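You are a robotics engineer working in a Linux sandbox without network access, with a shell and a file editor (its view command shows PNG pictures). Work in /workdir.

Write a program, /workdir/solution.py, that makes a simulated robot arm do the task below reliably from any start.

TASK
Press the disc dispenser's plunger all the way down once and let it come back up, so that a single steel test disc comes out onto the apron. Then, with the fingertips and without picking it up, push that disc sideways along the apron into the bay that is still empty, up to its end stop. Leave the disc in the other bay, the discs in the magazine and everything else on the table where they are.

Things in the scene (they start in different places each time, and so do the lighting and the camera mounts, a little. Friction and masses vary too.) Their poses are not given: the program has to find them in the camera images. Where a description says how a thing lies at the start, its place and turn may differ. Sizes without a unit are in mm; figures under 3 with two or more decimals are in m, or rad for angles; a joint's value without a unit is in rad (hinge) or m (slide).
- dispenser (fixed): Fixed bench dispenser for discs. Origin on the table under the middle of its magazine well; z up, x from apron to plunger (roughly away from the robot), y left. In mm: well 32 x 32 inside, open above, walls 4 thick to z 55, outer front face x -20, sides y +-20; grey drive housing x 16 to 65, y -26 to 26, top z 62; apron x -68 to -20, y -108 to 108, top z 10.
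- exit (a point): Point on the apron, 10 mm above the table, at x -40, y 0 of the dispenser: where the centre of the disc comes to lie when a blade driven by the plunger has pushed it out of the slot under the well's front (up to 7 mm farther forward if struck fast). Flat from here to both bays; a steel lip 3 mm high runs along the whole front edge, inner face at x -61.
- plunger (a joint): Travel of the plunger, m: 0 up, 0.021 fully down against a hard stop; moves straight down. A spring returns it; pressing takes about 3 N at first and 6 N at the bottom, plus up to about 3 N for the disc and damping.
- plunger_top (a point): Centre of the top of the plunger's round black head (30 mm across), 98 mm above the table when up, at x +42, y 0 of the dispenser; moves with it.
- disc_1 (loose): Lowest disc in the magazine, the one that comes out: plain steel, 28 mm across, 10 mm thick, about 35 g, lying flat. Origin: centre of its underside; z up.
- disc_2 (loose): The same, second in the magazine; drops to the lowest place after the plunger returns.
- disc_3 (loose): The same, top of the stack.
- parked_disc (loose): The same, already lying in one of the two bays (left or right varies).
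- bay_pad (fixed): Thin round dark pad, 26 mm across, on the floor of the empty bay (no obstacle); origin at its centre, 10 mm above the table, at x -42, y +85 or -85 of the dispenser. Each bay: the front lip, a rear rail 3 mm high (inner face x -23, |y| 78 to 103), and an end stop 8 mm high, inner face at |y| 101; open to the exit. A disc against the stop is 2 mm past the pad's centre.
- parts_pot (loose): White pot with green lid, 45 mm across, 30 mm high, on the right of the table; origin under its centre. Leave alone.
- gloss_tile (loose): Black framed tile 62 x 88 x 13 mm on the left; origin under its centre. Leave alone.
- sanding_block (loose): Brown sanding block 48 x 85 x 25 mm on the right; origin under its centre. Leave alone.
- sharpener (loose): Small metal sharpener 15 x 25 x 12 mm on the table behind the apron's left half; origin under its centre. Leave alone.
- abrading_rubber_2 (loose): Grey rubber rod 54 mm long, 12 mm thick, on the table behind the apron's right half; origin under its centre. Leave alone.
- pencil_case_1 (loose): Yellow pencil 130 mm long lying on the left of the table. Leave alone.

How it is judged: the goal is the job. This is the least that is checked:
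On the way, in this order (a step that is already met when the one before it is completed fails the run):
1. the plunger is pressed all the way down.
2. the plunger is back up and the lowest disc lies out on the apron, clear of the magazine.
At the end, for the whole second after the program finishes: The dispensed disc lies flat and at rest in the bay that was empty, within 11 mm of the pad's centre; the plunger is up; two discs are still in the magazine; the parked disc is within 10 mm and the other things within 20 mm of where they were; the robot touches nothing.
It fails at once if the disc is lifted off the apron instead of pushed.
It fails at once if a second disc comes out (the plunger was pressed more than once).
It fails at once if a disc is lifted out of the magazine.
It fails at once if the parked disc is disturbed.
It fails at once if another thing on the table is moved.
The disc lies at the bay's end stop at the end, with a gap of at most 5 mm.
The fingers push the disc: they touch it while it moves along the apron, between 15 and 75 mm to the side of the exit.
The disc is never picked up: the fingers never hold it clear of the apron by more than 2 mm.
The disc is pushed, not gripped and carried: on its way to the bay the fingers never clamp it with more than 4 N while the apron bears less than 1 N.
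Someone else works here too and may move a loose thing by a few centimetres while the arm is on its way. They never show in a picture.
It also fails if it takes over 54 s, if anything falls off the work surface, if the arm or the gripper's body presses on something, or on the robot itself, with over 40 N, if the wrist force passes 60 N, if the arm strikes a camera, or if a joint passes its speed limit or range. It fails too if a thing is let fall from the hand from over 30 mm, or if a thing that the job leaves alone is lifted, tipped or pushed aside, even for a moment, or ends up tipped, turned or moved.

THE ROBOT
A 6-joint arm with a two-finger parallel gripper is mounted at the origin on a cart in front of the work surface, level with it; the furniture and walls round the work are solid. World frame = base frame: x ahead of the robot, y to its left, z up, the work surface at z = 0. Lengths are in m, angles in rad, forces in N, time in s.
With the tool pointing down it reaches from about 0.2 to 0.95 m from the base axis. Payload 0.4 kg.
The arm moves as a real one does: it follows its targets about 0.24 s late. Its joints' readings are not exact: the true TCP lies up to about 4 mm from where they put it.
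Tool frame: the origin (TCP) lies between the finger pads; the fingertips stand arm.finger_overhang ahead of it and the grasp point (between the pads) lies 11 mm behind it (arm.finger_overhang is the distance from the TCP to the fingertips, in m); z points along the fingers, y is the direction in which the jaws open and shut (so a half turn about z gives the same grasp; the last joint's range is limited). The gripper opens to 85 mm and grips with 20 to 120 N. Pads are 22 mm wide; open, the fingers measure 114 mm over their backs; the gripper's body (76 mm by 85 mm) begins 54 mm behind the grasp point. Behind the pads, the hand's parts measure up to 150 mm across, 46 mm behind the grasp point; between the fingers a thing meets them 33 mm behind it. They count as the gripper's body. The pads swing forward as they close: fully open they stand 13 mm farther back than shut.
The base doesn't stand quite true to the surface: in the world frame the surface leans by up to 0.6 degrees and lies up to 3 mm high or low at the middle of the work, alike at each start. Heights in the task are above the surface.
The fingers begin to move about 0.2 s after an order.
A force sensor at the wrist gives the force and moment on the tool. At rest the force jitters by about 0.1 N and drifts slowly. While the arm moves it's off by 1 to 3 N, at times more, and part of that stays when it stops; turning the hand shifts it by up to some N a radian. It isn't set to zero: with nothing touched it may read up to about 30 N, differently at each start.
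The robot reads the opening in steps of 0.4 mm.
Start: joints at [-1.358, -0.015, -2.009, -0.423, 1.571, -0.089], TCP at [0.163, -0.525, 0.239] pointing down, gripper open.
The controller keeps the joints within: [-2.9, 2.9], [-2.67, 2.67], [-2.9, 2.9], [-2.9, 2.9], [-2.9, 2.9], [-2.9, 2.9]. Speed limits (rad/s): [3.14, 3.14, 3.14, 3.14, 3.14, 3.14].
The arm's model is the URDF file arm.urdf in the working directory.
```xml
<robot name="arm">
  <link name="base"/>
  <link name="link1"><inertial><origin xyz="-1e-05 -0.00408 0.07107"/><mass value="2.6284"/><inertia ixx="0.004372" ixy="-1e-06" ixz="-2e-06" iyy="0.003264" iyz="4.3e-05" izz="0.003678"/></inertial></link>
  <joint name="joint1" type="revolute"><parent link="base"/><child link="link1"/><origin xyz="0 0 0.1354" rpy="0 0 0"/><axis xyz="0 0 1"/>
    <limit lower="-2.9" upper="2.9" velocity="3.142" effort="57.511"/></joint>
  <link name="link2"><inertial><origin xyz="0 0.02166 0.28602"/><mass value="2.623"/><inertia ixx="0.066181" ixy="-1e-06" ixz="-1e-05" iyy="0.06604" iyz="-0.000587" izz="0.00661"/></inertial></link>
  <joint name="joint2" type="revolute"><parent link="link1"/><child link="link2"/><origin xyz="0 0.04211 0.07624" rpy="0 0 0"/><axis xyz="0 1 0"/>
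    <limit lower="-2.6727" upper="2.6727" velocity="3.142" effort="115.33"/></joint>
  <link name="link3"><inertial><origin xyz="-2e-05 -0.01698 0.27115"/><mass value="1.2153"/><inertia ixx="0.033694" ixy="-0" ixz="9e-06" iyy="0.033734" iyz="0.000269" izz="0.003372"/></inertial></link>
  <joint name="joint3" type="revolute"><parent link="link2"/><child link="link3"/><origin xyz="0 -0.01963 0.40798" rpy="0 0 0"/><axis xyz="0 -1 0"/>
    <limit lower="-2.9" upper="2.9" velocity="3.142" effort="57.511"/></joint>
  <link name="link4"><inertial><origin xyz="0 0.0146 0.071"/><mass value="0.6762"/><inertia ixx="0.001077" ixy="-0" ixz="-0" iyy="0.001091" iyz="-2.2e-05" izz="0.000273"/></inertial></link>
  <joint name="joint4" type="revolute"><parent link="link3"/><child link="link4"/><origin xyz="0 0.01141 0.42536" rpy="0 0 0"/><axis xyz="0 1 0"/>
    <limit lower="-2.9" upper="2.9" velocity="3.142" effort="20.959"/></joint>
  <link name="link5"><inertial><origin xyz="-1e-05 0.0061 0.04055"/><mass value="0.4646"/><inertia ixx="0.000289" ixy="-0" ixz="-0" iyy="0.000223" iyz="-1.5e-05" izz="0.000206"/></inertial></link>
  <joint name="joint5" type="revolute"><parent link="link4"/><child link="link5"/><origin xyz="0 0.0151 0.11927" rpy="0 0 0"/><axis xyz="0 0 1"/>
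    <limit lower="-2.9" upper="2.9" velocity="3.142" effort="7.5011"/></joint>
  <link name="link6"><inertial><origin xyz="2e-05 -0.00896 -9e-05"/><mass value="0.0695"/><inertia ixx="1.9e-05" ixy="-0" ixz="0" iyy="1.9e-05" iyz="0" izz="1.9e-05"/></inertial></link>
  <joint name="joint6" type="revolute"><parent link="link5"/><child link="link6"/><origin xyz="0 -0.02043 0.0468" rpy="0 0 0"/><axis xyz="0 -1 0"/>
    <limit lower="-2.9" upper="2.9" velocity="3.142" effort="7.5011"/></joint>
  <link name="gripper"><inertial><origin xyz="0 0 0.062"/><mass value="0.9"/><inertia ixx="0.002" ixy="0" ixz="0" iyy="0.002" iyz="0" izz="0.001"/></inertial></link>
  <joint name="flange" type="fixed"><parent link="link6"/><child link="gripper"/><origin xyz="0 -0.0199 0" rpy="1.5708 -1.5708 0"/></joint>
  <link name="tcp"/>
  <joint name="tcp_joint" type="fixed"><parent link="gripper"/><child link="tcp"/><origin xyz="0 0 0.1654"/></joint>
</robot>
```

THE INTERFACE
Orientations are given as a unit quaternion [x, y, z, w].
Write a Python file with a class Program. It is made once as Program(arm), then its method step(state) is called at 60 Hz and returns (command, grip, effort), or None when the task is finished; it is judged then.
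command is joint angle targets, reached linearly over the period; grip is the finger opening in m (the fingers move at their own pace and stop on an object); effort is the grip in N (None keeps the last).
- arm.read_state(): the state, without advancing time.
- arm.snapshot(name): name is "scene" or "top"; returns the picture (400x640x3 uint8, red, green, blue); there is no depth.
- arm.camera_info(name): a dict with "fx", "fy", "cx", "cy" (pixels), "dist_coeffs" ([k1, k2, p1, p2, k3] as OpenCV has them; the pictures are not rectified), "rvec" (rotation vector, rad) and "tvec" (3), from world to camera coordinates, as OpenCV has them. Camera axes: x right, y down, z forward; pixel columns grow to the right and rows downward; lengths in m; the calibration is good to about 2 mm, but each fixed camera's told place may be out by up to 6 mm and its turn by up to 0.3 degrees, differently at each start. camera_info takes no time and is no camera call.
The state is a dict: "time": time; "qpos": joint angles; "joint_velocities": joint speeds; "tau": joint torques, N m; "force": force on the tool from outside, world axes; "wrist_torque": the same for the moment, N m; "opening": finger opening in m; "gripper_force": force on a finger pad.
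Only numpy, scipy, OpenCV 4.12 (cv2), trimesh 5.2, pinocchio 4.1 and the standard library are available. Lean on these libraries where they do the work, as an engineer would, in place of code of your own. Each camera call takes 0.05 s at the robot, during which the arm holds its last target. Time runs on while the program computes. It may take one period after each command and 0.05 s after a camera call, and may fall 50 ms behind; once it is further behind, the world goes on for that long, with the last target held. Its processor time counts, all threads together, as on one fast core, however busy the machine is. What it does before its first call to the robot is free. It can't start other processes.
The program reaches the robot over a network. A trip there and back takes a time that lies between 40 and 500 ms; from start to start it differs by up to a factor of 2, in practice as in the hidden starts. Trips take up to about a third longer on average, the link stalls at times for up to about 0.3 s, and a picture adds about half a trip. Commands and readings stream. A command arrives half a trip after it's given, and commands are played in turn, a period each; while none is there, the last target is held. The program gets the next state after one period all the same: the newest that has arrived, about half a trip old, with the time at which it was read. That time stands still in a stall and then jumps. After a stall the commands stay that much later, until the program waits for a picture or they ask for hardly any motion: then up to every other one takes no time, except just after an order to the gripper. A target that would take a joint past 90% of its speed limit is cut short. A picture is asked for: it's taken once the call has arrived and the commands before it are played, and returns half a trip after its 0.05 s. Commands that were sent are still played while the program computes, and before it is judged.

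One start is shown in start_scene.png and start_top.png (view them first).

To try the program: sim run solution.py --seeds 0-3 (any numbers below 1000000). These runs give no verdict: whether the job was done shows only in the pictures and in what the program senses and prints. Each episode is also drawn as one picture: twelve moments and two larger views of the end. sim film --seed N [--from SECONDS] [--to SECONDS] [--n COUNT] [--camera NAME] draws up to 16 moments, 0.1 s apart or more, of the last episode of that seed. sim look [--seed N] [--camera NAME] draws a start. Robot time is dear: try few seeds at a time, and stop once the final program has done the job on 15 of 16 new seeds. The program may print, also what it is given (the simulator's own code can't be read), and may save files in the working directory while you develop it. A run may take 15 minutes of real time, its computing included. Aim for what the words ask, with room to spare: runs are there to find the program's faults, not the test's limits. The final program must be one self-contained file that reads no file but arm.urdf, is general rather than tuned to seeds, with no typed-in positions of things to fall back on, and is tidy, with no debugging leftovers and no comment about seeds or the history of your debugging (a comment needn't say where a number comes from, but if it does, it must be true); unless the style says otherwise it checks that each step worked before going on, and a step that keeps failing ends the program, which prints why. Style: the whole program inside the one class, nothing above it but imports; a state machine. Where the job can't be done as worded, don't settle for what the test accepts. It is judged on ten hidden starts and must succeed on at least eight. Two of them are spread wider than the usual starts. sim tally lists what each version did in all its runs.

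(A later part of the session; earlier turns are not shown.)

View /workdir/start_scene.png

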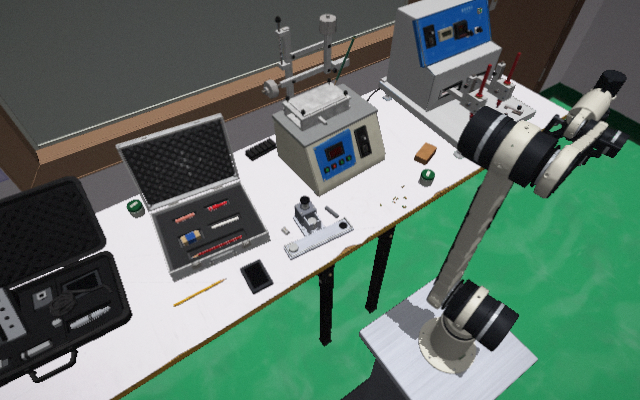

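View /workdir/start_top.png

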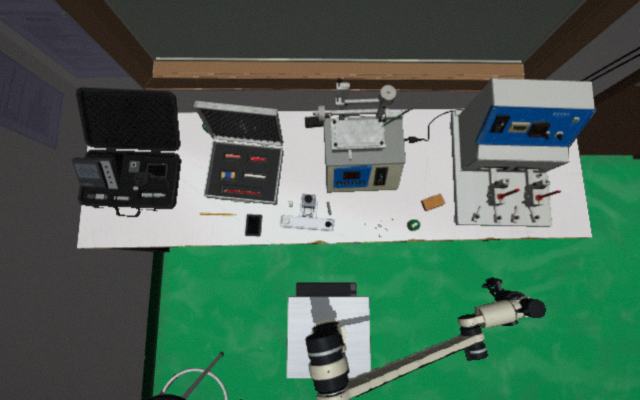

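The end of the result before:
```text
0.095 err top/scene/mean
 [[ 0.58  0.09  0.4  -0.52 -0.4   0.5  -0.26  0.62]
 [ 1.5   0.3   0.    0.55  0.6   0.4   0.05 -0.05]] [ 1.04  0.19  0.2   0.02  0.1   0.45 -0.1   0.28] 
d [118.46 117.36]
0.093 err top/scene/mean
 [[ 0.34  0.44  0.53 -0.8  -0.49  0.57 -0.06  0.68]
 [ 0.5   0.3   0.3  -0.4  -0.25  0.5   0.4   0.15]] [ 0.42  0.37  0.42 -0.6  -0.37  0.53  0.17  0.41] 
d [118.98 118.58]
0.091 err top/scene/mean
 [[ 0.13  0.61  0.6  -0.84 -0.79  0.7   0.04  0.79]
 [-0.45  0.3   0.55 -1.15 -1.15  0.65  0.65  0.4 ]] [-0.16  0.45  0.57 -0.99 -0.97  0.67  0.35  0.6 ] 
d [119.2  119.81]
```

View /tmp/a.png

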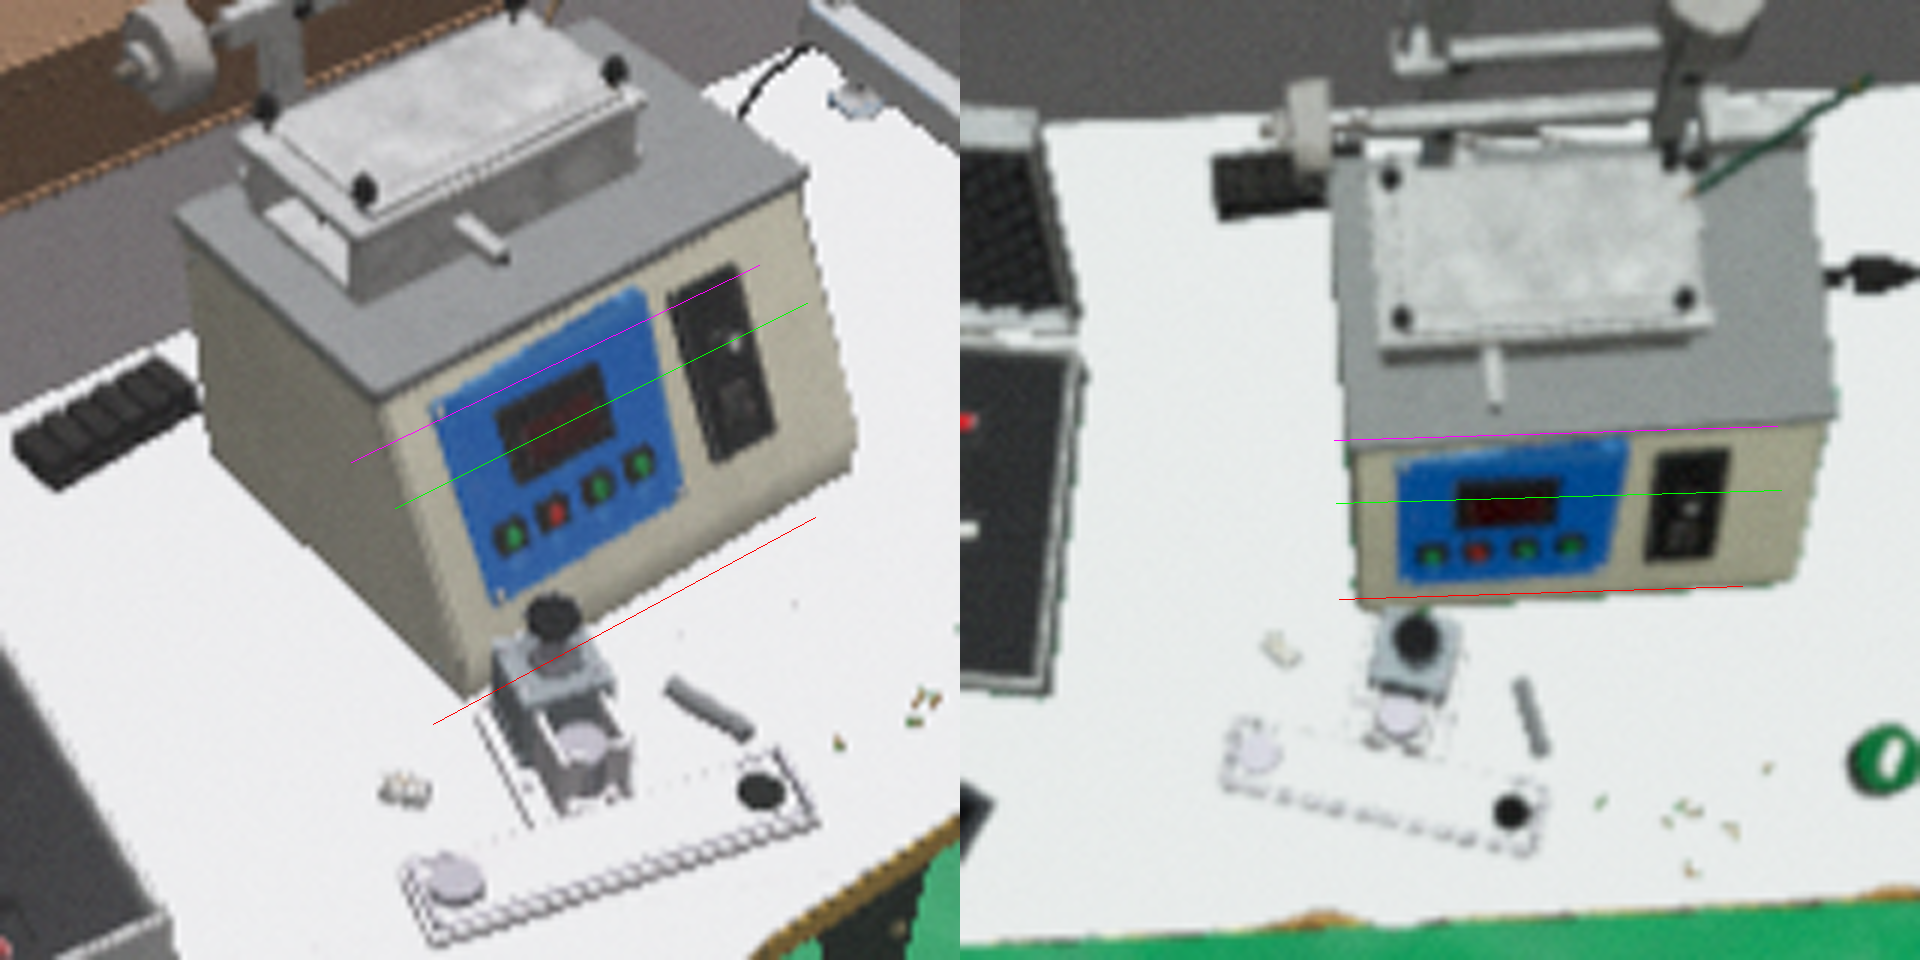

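```bash
cd /workdir; cat > solution.py <<'E'
import itertools
from collections import Counter, deque

import cv2
import numpy as np
import pinocchio as pin
from scipy import ndimage, optimize


class Program:
    """Dispense one disc and push it into the empty bay, with the fingers shut throughout.

    The cameras give the dispenser's turn, its empty side and its rough place; touching the well
    and the plunger's stop gives the exact place. Each state is a generator that yields once per
    control period and returns the name of the next state, or raises Fault.
    Points are in the dispenser's frame, in m, and the hand's place is that of its fingertips.
    """

    class Fault(Exception):
        """A step did not work. The machine goes on in state `resume` (default: the same one)."""

        def __init__(self, why, resume=None):
            super().__init__(why)
            self.resume = resume

    RATE = 60
    TRIES = 3
    DEADLINE = 51.0
    GRIP_EFFORT = 40.0
    BUMP_FORCE = 8.0
    SEARCH_X, SEARCH_Y = (0.25, 0.80), (-0.45, 0.45)  # the bench within reach, world frame

    # The dispenser.
    WELL_FRONT, WELL_SIDE = -0.020, 0.020
    HEAD_X, HEAD_TOP, HEAD_MIDDLE, HEAD_RADIUS = 0.042, 0.098, 0.094, 0.015
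    STROKE = 0.021
    APRON_TOP, EXIT_X, STOP_Y = 0.010, -0.040, 0.101
    PAD_X, PAD_Y, PAD_RADIUS = -0.042, 0.085, 0.013
    DISC_RADIUS, DISC_TOP = 0.014, 0.020

    # The shut fingers, from their middle. They step out from TIP_BACK to FINGER_BACK about
    # 6.5 mm above the tips; at PUSH_Z that step passes over the disc.
    FINGER_EDGE, TIP_BACK, FINGER_BACK = 0.011, 0.0063, 0.0132
    PUSH_Z, SIDE_TOUCH_Z, FRONT_TOUCH_Z = 0.016, 0.040, 0.046
    CLEAR_Z = 0.135
    VISION_ERROR = 0.014

    def __init__(self, arm):
        self.arm = arm
        self.model = pin.buildModelFromUrdf("arm.urdf")
        self.data = self.model.createData()
        self.tcp = self.model.getFrameId("tcp")
        self.states = {
            "locate": self.locate,
            "approach": self.approach,
            "touch_side": self.touch_side,
            "touch_front": self.touch_front,
            "survey": self.survey,
            "press": self.press,
            "inspect": self.inspect,
            "push": self.push,
            "give_up": self.give_up,
        }
        self.faults = Counter()
        self.state = None                   # newest reading
        self.forces = deque(maxlen=12)
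        self.stale = 0                      # periods since a new reading came
        self.q = None                       # joint targets
        self.goal = None                    # fingertip target
        self.origin = self.axes = None      # the dispenser in the world, for the arm
        self.seen_origin = None             # the same, for the scene camera
        self.side = 0                       # +1: the left bay is empty, -1: the right
        self.reference = None               # picture from the viewing pose before the press
        self.disc = None
        self.at_stop = False
        self.enter("locate")

    # ------------------------------------------------------------------ state machine

    def enter(self, name):
        self.name = name
        self.action = self.states[name]() if name != "end" else None

    def step(self, state):
        fresh = self.state is None or state["time"] > self.state["time"]
        self.stale = 0 if fresh else self.stale + 1
        self.state = state
        if fresh:
            self.forces.append(np.array(state["force"]))
        if self.q is None:
            self.q = np.array(state["qpos"])
        if state["time"] > self.DEADLINE and self.name != "give_up":
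            print(f"giving up: out of time in {self.name}")
            self.enter("give_up")
        while self.name != "end":
            try:
                next(self.action)
                return self.q, 0.0, self.GRIP_EFFORT
            except StopIteration as done:
                self.enter(done.value)
            except self.Fault as fault:
                self.recover(fault)
        return None

    def recover(self, fault):
        print(f"{self.name} failed: {fault}")
        self.faults[self.name] += 1
        if self.name == "give_up":
            self.enter("end")
        elif self.faults[self.name] >= self.TRIES or fault.resume == "give_up":
            print(f"giving up in {self.name}")
            self.enter("give_up")
        else:
            self.enter(fault.resume or self.name)

    # ------------------------------------------------------------------ states

    def locate(self):
        """Find the plunger's head and the bay's pad, as a pair that both cameras agree on."""
        yield
        found = [self.landmark_pairs(self.picture(name), name) for name in ("scene", "top")]
        matches = [(a[0] + b[0], a[1], b[1]) for a, b in itertools.product(*found)
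                   if np.linalg.norm(a[1] - b[1], axis=1).max() < 2 * self.VISION_ERROR]
        if not matches:
            raise self.Fault("the two cameras show no common plunger and pad")
        _, in_scene, in_top = max(matches, key=lambda match: match[0])
        head, pad = (in_scene + in_top) / 2
        dx, dy = head - pad
        self.side = 1 if dy < 0 else -1
        yaw = np.arctan2(dy, dx) + self.side * np.arctan2(self.PAD_Y, self.HEAD_X - self.PAD_X)
        self.axes = pin.rpy.rpyToMatrix(0.0, 0.0, yaw)
        pad_offset = self.axes @ [self.PAD_X, self.side * self.PAD_Y, 0.0]
        self.origin = np.append(pad, 0.0) - pad_offset
        self.seen_origin = np.append(in_scene[1], 0.0) - pad_offset
        return "approach"

    def approach(self):
        """Swing the arm to above the side of the well while the fingers shut."""
        goal = np.array([*self.side_touch_start()[:2], self.CLEAR_Z])
        start, seed = self.q, self.q.copy()
        seed[0] = np.arctan2(self.origin[1], self.origin[0])
        end = self.joints_for(goal, seed)
        for share in self.ease(max(2.0, 1.6 * np.abs(end - start).max())):
            self.q = start + share * (end - start)
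            yield
        self.goal = goal
        yield from self.settle(0.004)
        if np.linalg.norm(self.tip() - goal) > 0.008 or self.state["opening"] > 0.002:
            raise self.Fault("the hand is not above the dispenser with its fingers shut")
        return "touch_side"

    def touch_side(self):
        """Touch the side of the well to fix the dispenser's y."""
        yield from self.travel(self.side_touch_start())
        contact = yield from self.touch([0, -self.side, 0], 2 * self.VISION_ERROR + 0.008, 0.008, 3.0)
        self.shift_origin(1, contact[1] - self.side * (self.WELL_SIDE + self.FINGER_BACK))
        y = self.side * (self.WELL_SIDE + self.FINGER_BACK + 0.005)
        yield from self.move([self.front_touch_start()[0], y, self.FRONT_TOUCH_Z])
        yield from self.move(self.front_touch_start())
        return "touch_front"

    def touch_front(self):
        """Touch the front of the well, beside its sight slot, to fix the dispenser's x."""
        yield from self.travel(self.front_touch_start())
        contact = yield from self.touch([1, 0, 0], 2 * self.VISION_ERROR + 0.004, 0.005, 3.0)
        self.shift_origin(0, contact[0] - (self.WELL_FRONT - self.FINGER_EDGE))
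        return "survey"

    def survey(self):
        """Picture the empty apron, with the arm and its shadow where they will be later."""
        self.reference = yield from self.view()
        return "press"

    def press(self):
        """One stroke down to the hard stop, which also fixes the dispenser's z."""
        down = [0, 0, -1]
        yield from self.travel([self.HEAD_X, 0, self.HEAD_TOP + 0.007])
        yield from self.settle(0.001)
        rest = self.resting_force()
        if not (yield from self.creep(down, 0.018, 0.008, 2.0, rest)):
            raise self.Fault("the plunger's head was not felt")
        top = self.tip()[2]
        brisk = self.goal[2] - (top - self.STROKE + 0.002)
        stopped = yield from self.creep(down, brisk, 0.012, 13.0, rest)
        if not stopped:
            yield from self.wait(0.2)
            stopped = yield from self.creep(down, 0.008, 0.0025, 13.0, rest)
        bottom = self.tip()[2]
        yield from self.recoil(down)
        yield from self.move([self.HEAD_X, 0, top + 0.004], speed=0.05, guarded=False)
        # Another stroke could bring out a second disc, so this one is not repeated.
        if not stopped or top - bottom < self.STROKE - 0.004:
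            raise self.Fault(f"no hard stop at full stroke ({1000 * (top - bottom):.1f} mm)", "give_up")
        self.shift_origin(2, bottom - (self.HEAD_TOP - self.STROKE))
        return "inspect"

    def inspect(self):
        """Check that the plunger is up and see where the disc lies: on the way, or in the bay."""
        picture = yield from self.view()
        if self.head_brightness(picture) > self.head_brightness(self.reference) + 30:
            raise self.Fault("the plunger is not back up")
        self.disc = self.find_disc(picture)
        if self.disc is None:
            raise self.Fault("no disc is seen on the apron")
        gap = self.STOP_Y - self.DISC_RADIUS - self.side * self.disc[1]
        if self.at_stop and gap < 0.004:
            print(f"done: the disc was felt at the end stop and is seen there (gap {1000 * gap:.0f} mm)")
            return "end"
        if self.side * self.disc[1] < -0.035:
            raise self.Fault("no room for the fingers between the disc and the parked one")
        if self.at_stop:
            self.at_stop = False
            raise self.Fault("the disc does not lie at the end stop", "push")
        return "push"

    def push(self):
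        """Come down behind the disc and push it with the back of a fingertip up to the end stop."""
        exit_point = np.array([self.EXIT_X, 0.0])
        start = exit_point if np.linalg.norm(self.disc - exit_point) < 0.005 else self.disc
        reach = self.DISC_RADIUS + self.TIP_BACK
        start_y = start[1] - self.side * (reach + 0.009)
        stop_y = self.side * (self.STOP_Y - self.DISC_RADIUS - reach)
        try:
            yield from self.travel([start[0], start_y, self.DISC_TOP + 0.004])
            yield from self.settle(0.001)
            drop = self.goal[2] - self.PUSH_Z
            if (yield from self.creep([0, 0, -1], drop, 0.006, 3.0, self.resting_force())):
                yield from self.recoil([0, 0, -1])
                raise self.Fault("the fingertips came down on something")
            yield from self.settle(0.001)
            near_y = self.side * max(self.side * stop_y - 0.005, self.side * start_y)
            yield from self.move([self.PAD_X, near_y, self.PUSH_Z], speed=0.06)
            distance = abs(stop_y - near_y) + 0.010
            contact = yield from self.touch([0, self.side, 0], distance, 0.004, 1.5)
            short = self.side * (stop_y - contact[1])
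            if abs(short) > 0.003:
                raise self.Fault(f"the push ended {1000 * short:.1f} mm short of the end stop")
        except self.Fault as fault:
            fault.resume = "inspect"
            raise
        self.at_stop = True
        return "inspect"

    def give_up(self):
        """Lift the hand clear and end."""
        if self.goal is not None:
            yield from self.rise()
        return "end"

    def side_touch_start(self):
        y = self.WELL_SIDE + self.FINGER_BACK + self.VISION_ERROR + 0.002
        return [self.WELL_FRONT / 2, self.side * y, self.SIDE_TOUCH_Z]

    def front_touch_start(self):
        x = self.WELL_FRONT - self.FINGER_EDGE - self.VISION_ERROR
        return [x, self.side * (self.WELL_SIDE - 0.005), self.FRONT_TOUCH_Z]

    def shift_origin(self, axis, amount):
        """Move the dispenser's frame along one of its axes; the hand stays where it is."""
        if abs(amount) > self.VISION_ERROR:
            raise self.Fault(f"contact came {1000 * amount:.0f} mm from where it was expected")
        self.origin = self.origin + amount * self.axes[:, axis]
        self.goal = self.goal - amount * np.eye(3)[axis]

    # ------------------------------------------------------------------ kinematics

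    def tcp_pose(self, q):
        pin.framesForwardKinematics(self.model, self.data, q)
        return self.data.oMf[self.tcp]

    def tip(self):
        """Where the joints' readings put the fingertips."""
        world = self.tcp_pose(np.array(self.state["qpos"])).act(np.array([0, 0, self.arm.finger_overhang]))
        return self.axes.T @ (world - self.origin)

    def joints_for(self, point, q):
        """Joints near q with the fingertips at point, pointing down, the jaws along the apron."""
        rotation = self.axes @ np.diag([1.0, -1.0, -1.0])
        position = self.origin + self.axes @ point + [0, 0, self.arm.finger_overhang]
        for _ in range(30):
            pose = self.tcp_pose(q)
            error = np.append(position - pose.translation, pin.log3(rotation @ pose.rotation.T))
            if np.abs(error).max() < 1e-6:
                return q
            jacobian = pin.computeFrameJacobian(self.model, self.data, q, self.tcp, pin.LOCAL_WORLD_ALIGNED)
            q = q + np.clip(np.linalg.solve(jacobian, error), -0.3, 0.3)
        raise self.Fault("the place is out of reach", "give_up")

    def aim(self, point):
        self.q = self.joints_for(point, self.q)
        self.goal = point

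    # ------------------------------------------------------------------ motion

    def ease(self, seconds):
        """Minimum-jerk progress from 0 to 1, one value per period."""
        u = np.linspace(0, 1, int(seconds * self.RATE) + 1)[1:]
        return u ** 3 * (10 - 15 * u + 6 * u ** 2)

    def wait(self, seconds):
        for _ in range(int(seconds * self.RATE)):
            yield

    def settle(self, tolerance):
        """Let the lagging arm catch up with its target, for a second at most."""
        for _ in range(self.RATE):
            if np.linalg.norm(self.tip() - self.goal) < tolerance:
                break
            yield

    def resting_force(self):
        return np.median(self.forces, axis=0)

    def resistance(self, direction, rest):
        """The force against a direction of motion, over the resting reading."""
        force = np.mean(list(self.forces)[-2:], axis=0) - rest
        return -(self.axes @ direction) @ force

    def move(self, point, speed=0.25, guarded=True):
        """Go straight to point at up to `speed`; a guarded move backs off from anything it hits."""
        start, rest = self.goal, self.resting_force()
        offset = np.array(point) - start
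        length = np.linalg.norm(offset)
        if length < 1e-4:
            return
        direction = offset / length
        shares = self.ease(max(0.45, 1.875 * length / speed))
        for index, share in enumerate(np.append(shares, np.ones(self.RATE))):
            if index >= len(shares) and np.linalg.norm(self.tip() - self.goal) < 0.004:
                break
            if guarded and self.resistance(direction, rest) > self.BUMP_FORCE:
                yield from self.recoil(direction)
                raise self.Fault("the hand met something on its way")
            self.aim(start + share * offset)
            yield

    def rise(self):
        yield from self.move([*self.goal[:2], self.CLEAR_Z], guarded=False)

    def travel(self, point):
        """Go to point by way of the clear height, unless it lies straight above or below."""
        if np.linalg.norm(self.goal[:2] - point[:2]) > 0.001:
            yield from self.rise()
            yield from self.move([*point[:2], self.CLEAR_Z])
        yield from self.move(point)

    def creep(self, direction, distance, speed, force, rest):
        """Advance until `force` is felt (True) or `distance` is used up; pause while the link stalls."""
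        start, done = self.goal, 0.0
        while self.resistance(direction, rest) < force:
            if done >= distance:
                return False
            if self.stale < 4:
                done = min(done + speed / self.RATE, distance)
                self.aim(start + done * np.array(direction))
            yield
        return True

    def recoil(self, direction):
        """Take the target back behind the hand at once, since the arm is stiff and acts late."""
        direction = np.array(direction)
        back = (self.goal - self.tip()) @ direction + 0.003
        start = self.goal
        for share in np.linspace(0, 1, 2 + int(abs(back) / 0.004))[1:]:
            self.aim(start - share * back * direction)
            yield
        yield from self.wait(0.3)

    def touch(self, direction, distance, speed, force):
        """Creep up to a surface, back off, and return where the fingertips were at contact."""
        yield from self.settle(0.0015)
        yield from self.wait(0.15)
        felt = yield from self.creep(direction, distance, speed, force, self.resting_force())
        contact = self.tip()
        yield from self.recoil(direction)
        if not felt:
            raise self.Fault("nothing was felt where a surface should be")
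        return contact

    # ------------------------------------------------------------------ vision

    def picture(self, camera):
        return self.arm.snapshot(camera).astype(np.float32)

    def view(self):
        """A scene picture with the hand above the plunger, where it hides neither head nor apron."""
        yield from self.travel([self.HEAD_X, 0, self.CLEAR_Z])
        yield from self.settle(0.001)
        return self.picture("scene")

    def sample(self, image, camera, points):
        """The image's values at a two-dimensional array of world points."""
        info = self.arm.camera_info(camera)
        matrix = np.array([[info["fx"], 0, info["cx"]], [0, info["fy"], info["cy"]], [0, 0, 1]])
        pose = [np.array(info[key], float) for key in ("rvec", "tvec")]
        pixels, _ = cv2.projectPoints(points.reshape(-1, 3), *pose, matrix, np.array(info["dist_coeffs"], float))
        pixels = pixels.reshape(*points.shape[:2], 2).astype(np.float32)
        return cv2.remap(image, pixels, None, cv2.INTER_CUBIC, borderMode=cv2.BORDER_REPLICATE)

    @staticmethod
    def grid(xs, ys, z):
        return np.stack(np.meshgrid(xs, ys, [z], indexing="ij"), axis=-1)[:, :, 0]

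    def dark_spots(self, value, camera, z, radius):
        """(contrast, world xy) of round dark patches of this radius, supposed at height z."""
        cell = 0.003
        points = self.grid(np.arange(*self.SEARCH_X, cell), np.arange(*self.SEARCH_Y, cell), z)
        plan = cv2.GaussianBlur(self.sample(value, camera, points), (0, 0), 0.7)
        plan = np.log(np.maximum(plan, 0) + 20)
        distance = np.hypot(*np.mgrid[-8:9, -8:9]) * cell
        core = (distance <= radius - 0.006).astype(np.uint8)
        ring = (np.abs(distance - radius - 0.005) <= 0.002).astype(np.float32)
        contrast = cv2.filter2D(plan, -1, ring / ring.sum()) - cv2.dilate(plan, core)
        peaks = (contrast == ndimage.maximum_filter(contrast, 9)) & (contrast > 0.35)
        return list(zip(contrast[peaks], points[peaks][:, :2]))

    def fit_circle(self, value, camera, centre, z, radius):
        """Refine a dark spot's centre from its edge, found along rays."""
        angles = np.linspace(0, 2 * np.pi, 36, endpoint=False)
        rays = np.column_stack([np.cos(angles), np.sin(angles)])
        radii = radius + np.arange(-0.007, 0.007, 0.0004)
        for _ in range(2):
            xy = centre + rays[:, None] * radii[None, :, None]
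            profiles = self.sample(value, camera, np.dstack([xy, np.full(xy.shape[:2], z)]))
            slopes = ndimage.gaussian_filter1d(profiles, 2.5, axis=1, order=1, mode="nearest")
            edge = centre + rays * radii[slopes.argmax(axis=1)][:, None]
            fit = optimize.least_squares(lambda c: np.linalg.norm(edge - c[:2], axis=1) - c[2],
                                         [*centre, radius], loss="soft_l1", f_scale=0.0007)
            centre = fit.x[:2]
        return centre

    def landmark_pairs(self, picture, camera):
        """The likeliest (contrast, [head xy, pad xy]) in one picture, in the world frame."""
        value = picture.max(axis=2)
        head_shape, pad_shape = (self.HEAD_MIDDLE, self.HEAD_RADIUS), (self.APRON_TOP, self.PAD_RADIUS)
        spacing = np.hypot(self.HEAD_X - self.PAD_X, self.PAD_Y)
        spots = itertools.product(self.dark_spots(value, camera, *head_shape),
                                  self.dark_spots(value, camera, *pad_shape))
        pairs = [(min(a, b), head, pad) for (a, head), (b, pad) in spots
                 if head[0] > pad[0] and abs(np.linalg.norm(head - pad) - spacing) < 0.009]
        pairs.sort(key=lambda pair: -pair[0])
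        return [(contrast, np.array([self.fit_circle(value, camera, head, *head_shape),
                                     self.fit_circle(value, camera, pad, *pad_shape)]))
                for contrast, head, pad in pairs[:4]]

    def plan_view(self, picture, points):
        """A scene picture's colours at points of the dispenser's frame."""
        return self.sample(picture, "scene", self.seen_origin + points @ self.axes.T)

    def head_brightness(self, picture):
        """How bright it is where the top of the black head belongs when the plunger is up."""
        span = np.linspace(-0.006, 0.006, 7)
        return np.percentile(self.plan_view(picture, self.grid(self.HEAD_X + span, span, self.HEAD_TOP)), 80)

    def find_disc(self, picture):
        """The xy where a disc best explains what has changed on the apron since the survey, or None.

        The disc is modelled as two even patches of unknown colour: its top and its visible rim.
        """
        cell, half = 0.001, 24
        points = self.grid(np.arange(-0.074, -0.008, cell), np.arange(-0.120, 0.1205, cell), self.DISC_TOP)
        before, now = self.plan_view(self.reference, points), self.plan_view(picture, points)
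        before *= np.median(now / np.maximum(before, 1), axis=(0, 1))
        change = np.square(now - before).sum(axis=2)

        info = self.arm.camera_info("scene")
        eye = -pin.exp3(np.array(info["rvec"], float)).T @ info["tvec"]
        eye = self.axes.T @ (eye - self.seen_origin)
        foot = (eye[:2] - [self.EXIT_X, 0]) * (self.DISC_TOP - self.APRON_TOP) / eye[2]
        x, y = np.mgrid[-half:half + 1, -half:half + 1] * cell
        top = np.hypot(x, y) <= self.DISC_RADIUS
        rim = (np.hypot(x - foot[0], y - foot[1]) <= self.DISC_RADIUS) & ~top

        explained = np.zeros_like(change)
        for patch in (top, rim):
            kernel = patch.astype(np.float32)
            spread = cv2.filter2D(now ** 2, -1, kernel) - cv2.filter2D(now, -1, kernel) ** 2 / patch.sum()
            explained += cv2.filter2D(change, -1, kernel) - spread.sum(axis=2)
        lane = (np.abs(points[..., 0] - self.PAD_X) < 0.009) & (np.abs(points[..., 1]) < 0.094)
        best = np.where(lane, explained, -np.inf).argmax()
        if explained.flat[best] / (top | rim).sum() < 4 * np.median(change):
            return None
        return points.reshape(-1, 3)[best, :2]
E
cat > devtail.py <<'E'

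import pickle, time
Base = Program
class Program(Base):
    def __init__(s, arm):
        s.log=[]; s.pics=[]; super().__init__(arm)
    def enter(s,n):
        if s.state: print('%.1f'%s.state['time'],n, None if s.disc is None else np.round(s.disc*1e3,1))
        super().enter(n)
        if n=='end': pickle.dump(dict(log=s.log,pics=s.pics,info={k:s.arm.camera_info(k) for k in('scene','top')},seen=s.seen_origin,axes=s.axes,side=s.side,origin=s.origin),open(f'data/dev_{time.time_ns()}.pkl','wb'))
    def picture(s,c):
        p=super().picture(c); s.pics.append(p.astype(np.uint8)); return p
    def shift_origin(s,a,x):
        print('   shift',a,round(x*1e3,1)); super().shift_origin(a,x)
    def creep(s,*a):
        r=yield from super().creep(*a); print('   creep %.1f'%s.state['time'],a[0],r,np.round(s.tip()*1e3,1),np.round(s.goal*1e3,1)); return r
    def step(s,st):
        r=super().step(st)
        if s.goal is not None: s.log.append((s.name,st['time'],s.goal,s.tip(),s.axes.T@st['force']))
        return r
E
cat solution.py devtail.py > dev.py; sim run dev.py --seeds 0-3
```

```text
seed 0: ran (39.23 s, 0.12 s of it while the program computed)
  peaks (forces smoothed over 0.04 s; joint_speed as a share of its limit): {'wrist_N': 22.77, 'joint_speed': 0.31}
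  printed:
    0.0 approach None
    3.0 touch_side None
       creep 7.2 [0, 1, 0] True [ -9.9 -31.9  40. ] [-10.  -27.5  40. ]
       shift 1 1.3
    9.1 touch_front None
       creep 13.4 [1, 0, 0] True [-27.2 -15.   45.9] [-24.7 -15.   46. ]
       shift 0 3.8
    13.7 survey None
    16.1 press None
       creep 18.9 [0, 0, -1] True [42.  -0.  96.9] [42.   0.  93.3]
       creep 20.2 [0, 0, -1] False [42.  -0.  83.3] [42.   0.  77.9]
       creep 22.0 [0, 0, -1] True [42.1 -0.  75.8] [42.   0.  73.9]
       shift 2 -1.2
    23.4 inspect None
    24.4 push [-38.  -1.]
       creep 28.9 [0, 0, -1] False [-40.   29.4  18.4] [-40.   29.3  16. ]
       creep 34.6 [0, -1, 0] True [-42.  -67.4  16. ] [-42.  -69.4  16. ]
    34.9 inspect [-38.  -1.]
    done: the disc was felt at the end stop and is seen there (gap 1 mm)
    37.6 end [-40. -86.]
seed 1: ran (37.23 s, 0.17 s of it while the program computed)
  peaks (forces smoothed over 0.04 s; joint_speed as a share of its limit): {'wrist_N': 21.35, 'joint_speed': 0.37}
  printed:
    0.0 approach None
    3.2 touch_side None
       creep 7.5 [0, -1, 0] True [-10.   29.8  40. ] [-10.   25.9  40. ]
       shift 1 -3.4
    9.3 touch_front None
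       creep 13.0 [1, 0, 0] True [-29.7  15.   45.9] [-27.6  15.   46. ]
       shift 0 1.3
    13.3 survey None
    15.6 press None
       creep 18.2 [0, 0, -1] True [42.  -0.1 97.1] [42.   0.  93.8]
       creep 19.5 [0, 0, -1] False [42.  -0.  82.7] [42.   0.  78.1]
       creep 21.2 [0, 0, -1] True [42.1 -0.1 76. ] [42.   0.  74.3]
       shift 2 -1.0
    22.5 inspect None
    23.4 push [-39.   1.]
       creep 27.5 [0, 0, -1] False [-40.  -29.3  18.4] [-40.  -29.3  16. ]
       creep 32.7 [0, 1, 0] True [-41.9  67.1  16. ] [-42.   69.8  16. ]
    33.0 inspect [-39.   1.]
    done: the disc was felt at the end stop and is seen there (gap -0 mm)
    35.6 end [-39.  87.]
seed 2: ran (37.58 s, 0.11 s of it while the program computed)
  peaks (forces smoothed over 0.04 s; joint_speed as a share of its limit): {'wrist_N': 21.2, 'joint_speed': 0.37}
  printed:
    0.0 approach None
    2.8 touch_side None
       creep 7.3 [0, -1, 0] True [-10.1  29.7  40. ] [-10.   25.2  40. ]
       shift 1 -3.5
    9.1 touch_front None
       creep 13.2 [1, 0, 0] True [-27.9  15.   45.9] [-25.4  15.   46. ]
       shift 0 3.1
    13.6 survey None
    15.8 press None
       creep 18.4 [0, 0, -1] True [42.   0.  96.8] [42.   0.  93.7]
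       creep 19.8 [0, 0, -1] False [42.  0. 83.] [42.   0.  77.8]
       creep 21.4 [0, 0, -1] True [42.1  0.  75.8] [42.   0.  74.2]
       shift 2 -1.2
    22.7 inspect None
    23.7 push [-39.  -1.]
       creep 27.9 [0, 0, -1] False [-40.  -29.4  18.3] [-40.  -29.3  16. ]
       creep 33.1 [0, 1, 0] True [-41.7  66.8  16. ] [-42.   69.8  16. ]
    33.4 inspect [-39.  -1.]
    done: the disc was felt at the end stop and is seen there (gap -0 mm)
    36.0 end [-37.  87.]
seed 3: ran (36.7 s, 0.11 s of it while the program computed)
  peaks (forces smoothed over 0.04 s; joint_speed as a share of its limit): {'wrist_N': 21.06, 'joint_speed': 0.25}
  printed:
    0.0 approach None
    2.7 touch_side None
       creep 6.8 [0, 1, 0] True [-10.2 -30.8  40.1] [-10.  -27.2  40. ]
       shift 1 2.4
    8.7 touch_front None
       creep 12.5 [1, 0, 0] True [-30.2 -15.4  45.6] [-27.3 -15.   46. ]
       shift 0 0.8
    12.8 survey None
    15.2 press None
       creep 17.8 [0, 0, -1] True [42.  -0.  96.8] [42.   0.  93.9]
       creep 19.1 [0, 0, -1] False [42.  -0.  81.9] [42.   0.  77.8]
       creep 20.8 [0, 0, -1] True [42.1 -0.1 75.8] [42.   0.  74.2]
       shift 2 -1.2
    22.1 inspect None
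    23.0 push [-39.   0.]
       creep 27.1 [0, 0, -1] False [-40.   29.3  18.1] [-40.   29.3  16. ]
       creep 32.3 [0, -1, 0] True [-41.3 -67.   15.9] [-42.  -69.7  16. ]
    32.6 inspect [-39.   0.]
    done: the disc was felt at the end stop and is seen there (gap 0 mm)
    35.2 end [-40. -87.]
seed 0 drawn, picture: /workdir/pics/film_14_0.png
seed 1 drawn, picture: /workdir/pics/film_14_1.png
seed 2 drawn, picture: /workdir/pics/film_14_2.png
seed 3 drawn, picture: /workdir/pics/film_14_3.png
4 run
```

```bash
cd /workdir; cat > /tmp/ev.py <<'E'
import pickle,glob,numpy as np,cv2,sys,os
sys.path.insert(0,'/workdir'); import solution
np.set_printoptions(precision=1,suppress=True,linewidth=200)
class A:
    finger_overhang=.008
    def camera_info(s,n): return s.i[n]
fs=sorted(glob.glob('data/dev*'))[-int(sys.argv[1]):]; rows=[]
for f in fs:
    d=pickle.load(open(f,'rb')); a=A(); a.i=d['info']; P=solution.Program(a); P.seen_origin=d['seen']; P.axes=d['axes']
    pics=[p.astype(np.float32) for p in d['pics']]; P.reference=pics[2]
    print(f[-12:],'yaw %.0f'%np.degrees(np.arctan2(P.axes[1,0],P.axes[0,0])),d['origin']*1e3,d['side'],'head',[round(float(P.head_brightness(p))) for p in pics[2:]], 'disc',[None if x is None else x*1e3 for x in map(P.find_disc,pics[3:]+pics[:1])])
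    L=d['log']; n=np.array([l[0] for l in L]); F=np.array([l[4] for l in L]); T=np.array([l[3] for l in L])
    s=''
    for k in('touch_side','touch_front','survey','press','inspect','push'):
        m=n==k
        if m.any(): s+=' %s %.1f'%(k,np.linalg.norm(F[m]-np.median(F[m],0),axis=1).max())
    m=(n=='push')&(T[:,2]<.019)&(T[:,1]*d['side']>-.022)
    print('    peak',s,'| push z',T[m,2].min()*1e3,T[m,2].max()*1e3)
    c=a.i['scene'];K=np.array([[c['fx'],0,c['cx']],[0,c['fy'],c['cy']],[0,0,1]])
    u=cv2.projectPoints(P.seen_origin[None],c['rvec'],c['tvec'],K,c['dist_coeffs'])[0].ravel().astype(int)
    rows.append(np.vstack([cv2.resize(p[u[1]-55:u[1]+40,u[0]-42:u[0]+53,::-1],None,fx=5,fy=5,interpolation=cv2.INTER_CUBIC) for p in (d['pics'][3],d['pics'][-1])]))
cv2.imwrite('/tmp/a.png',np.vstack([np.hstack(rows[i:i+4]) for i in range(0,len(rows),4)]))
E
python3 /tmp/ev.py 4
```

View /tmp/a.png

View /workdir/pics/film_14_0.png

```text
56781875.pkl yaw 15 [462.8 102.6  -1. ] 1 head [19, 18, 20] disc [array([-39.,   1.]), array([-39.,  87.]), array([-34.,  61.])]
    peak  touch_side 7.1 touch_front 17.4 survey 5.6 press 17.1 inspect 2.1 push 4.8 | push z 15.069538142076254 16.301134122145434
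28018629.pkl yaw 3 [ 441.9 -166.2   -1.2] -1 head [15, 16, 14] disc [array([-39.,   0.]), array([-40., -87.]), array([-43.,  52.])]
    peak  touch_side 11.5 touch_front 10.7 survey 4.6 press 17.0 inspect 5.1 push 6.8 | push z 15.814431406113362 16.03188678849881
51334739.pkl yaw -15 [465.  -57.4  -1.2] 1 head [24, 23, 25] disc [array([-39.,  -1.]), array([-37.,  87.]), None]
    peak  touch_side 8.5 touch_front 14.3 survey 10.9 press 17.1 inspect 4.0 push 6.1 | push z 15.246244673513264 16.044512409502552
49818827.pkl yaw -17 [484.6 -53.5  -1.2] -1 head [54, 53, 55] disc [array([-38.,  -1.]), array([-40., -86.]), array([-34., -58.])]
    peak  touch_side 8.7 touch_front 21.6 survey 20.7 press 18.1 inspect 5.8 push 5.7 | push z 15.03136744923143 16.048771351171094
```

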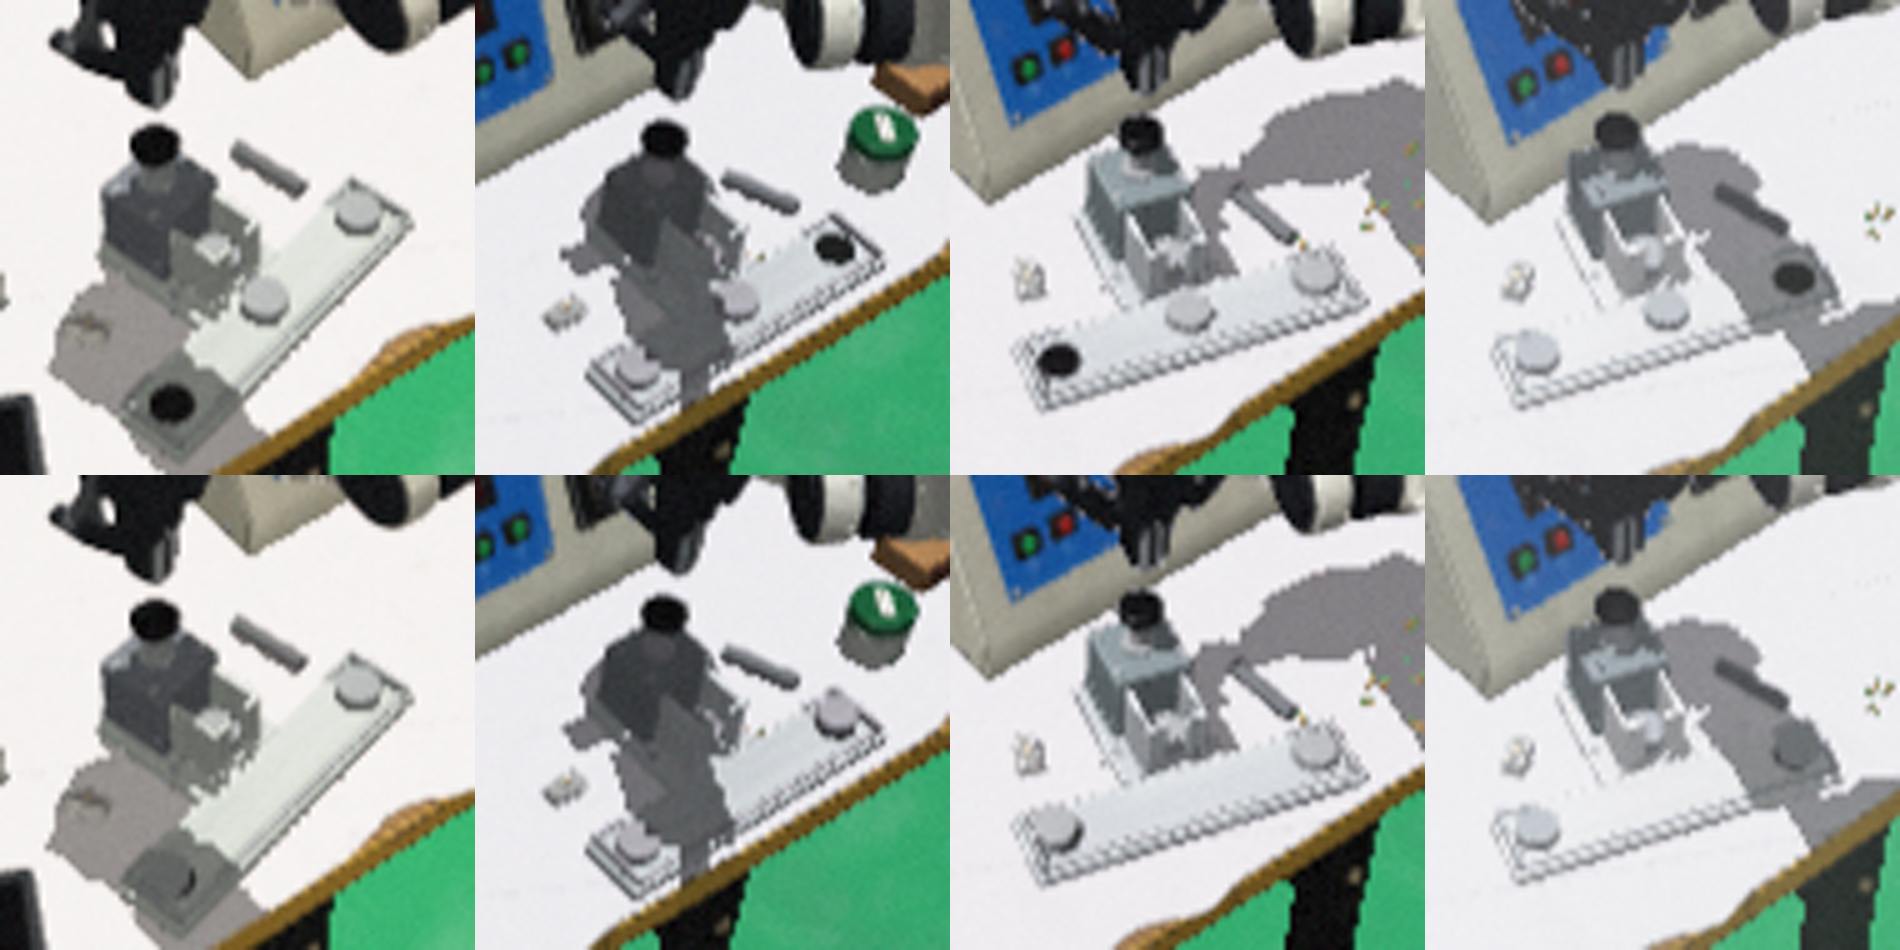

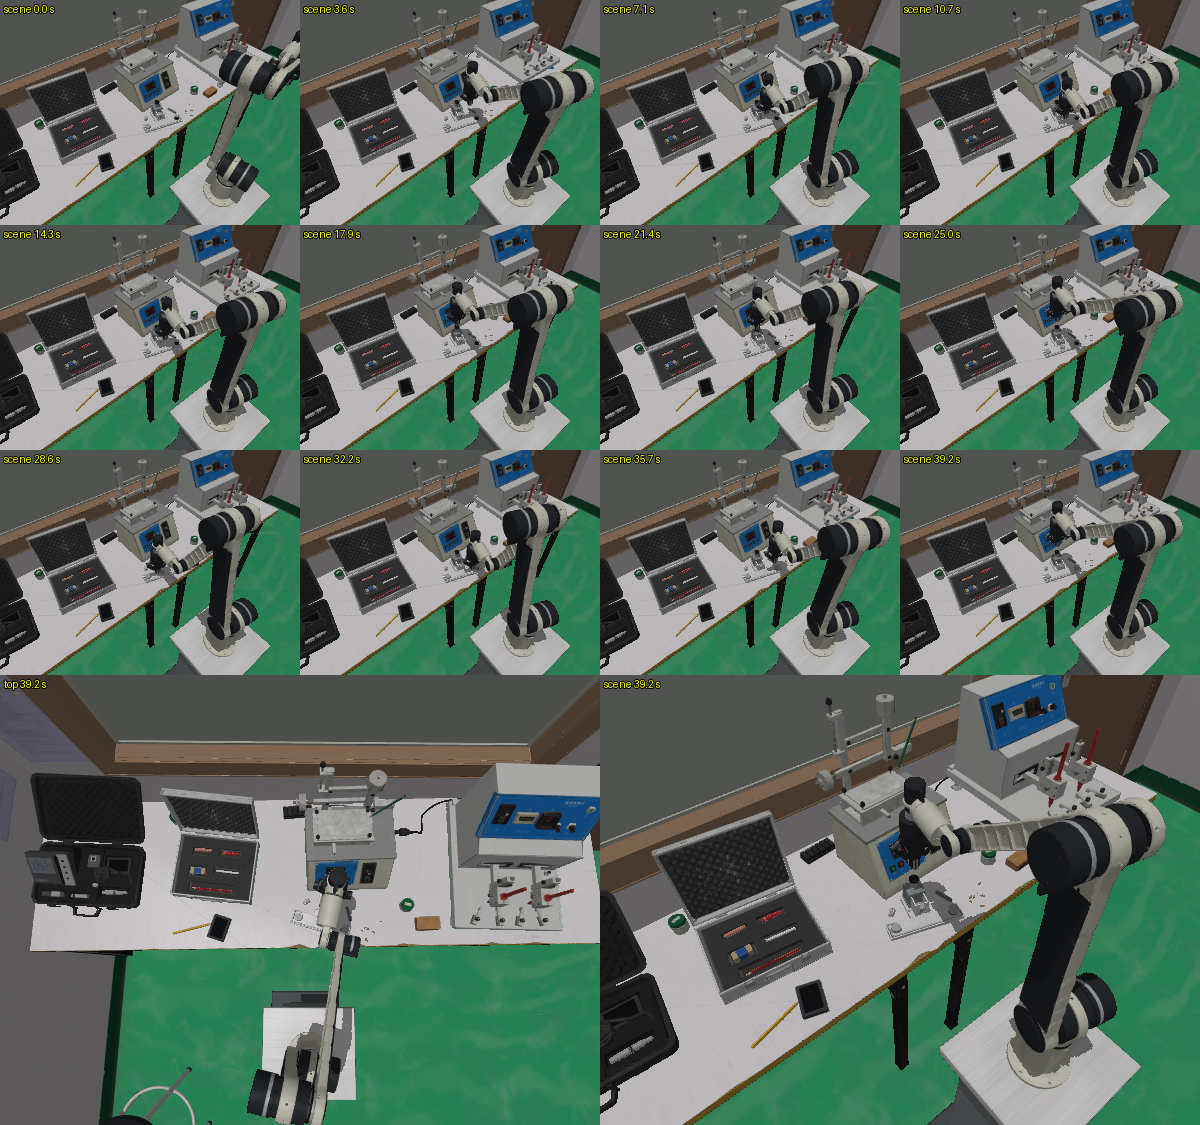

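```bash
cd /workdir; cat > /tmp/m.py <<'E'
import pickle,glob,numpy as np,cv2,sys
sys.path.insert(0,'/workdir'); import solution
np.set_printoptions(precision=1,suppress=True,linewidth=200)
class A:
    finger_overhang=.008
    def camera_info(s,n): return s.i[n]
rows=[]
for f in sorted(glob.glob('data/dev*')):
    d=pickle.load(open(f,'rb')); a=A(); a.i=d['info']; P=solution.Program(a); P.seen_origin=d['seen']; P.axes=d['axes']
    pts=P.grid(np.arange(-0.074, -0.008, .001), np.arange(-0.120, 0.1205, .001), .02)
    v=[P.plan_view(p.astype(np.float32),pts) for p in d['pics'][2:5]]
    rows.append(np.hstack([v[1],128+2*(v[1]-v[0]),128+2*(v[2]-v[0])]))
    print(np.median(np.square(v[1]-v[0]).sum(2)))
    L=[l for l in d['log'] if l[0]=='push']; i0=len(d['log'])-1-[l[0] for l in d['log']][::-1].index('push')
    LL=d['log'][i0-110:i0+30]; f0=LL[0][4]; print(np.array([(l[4]-f0)[1] for l in LL[::5]]))
cv2.imwrite('/tmp/a.png',cv2.resize(np.vstack(rows).clip(0,255)[...,::-1],None,fx=2.5,fy=2.5))
E
python3 /tmp/m.py
```

View /tmp/a.png

```text
6.2592435
[ 0.  -0.5 -0.1 -0.4 -0.3 -0.1 -0.2 -0.1 -0.1  0.  -0.  -0.2 -0.3 -0.3 -0.3 -0.  -0.3 -0.1 -1.6 -2.8 -3.9 -4.1 -2.4 -0.5 -0.2 -0.2 -0.1  0.1]
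6.464876
[ 0.   0.2  0.1  0.3  0.1  0.   0.3  0.2  0.2  0.3  0.1  0.2  0.1 -0.   0.1  0.4  0.3  0.3  1.3  2.9  4.6  5.8  4.5  2.2  0.2 -0.1 -0.1 -0.6]
4.640828
[ 0.   0.1  0.1  0.3  0.2  0.  -0.1  0.3  0.1  0.2  0.1  0.  -0.2 -0.1 -0.3  0.1 -0.3 -0.6 -1.7 -3.1 -4.8 -5.9 -4.3 -1.9 -0.   0.1  0.2  0.1]
3.7012553
[ 0.   0.1  0.2  0.1  0.1  0.3  0.   0.1  0.1  0.1 -0.2 -0.2 -0.1 -0.2 -0.1 -0.1  0.7  0.8  0.8  3.1  3.9  4.4  5.5  3.9  2.3  0.3 -0.2 -0.4]
[ WARN:0@0.362] global loadsave.cpp:1063 imwrite_ Unsupported depth image for selected encoder is fallbacked to CV_8U.
```

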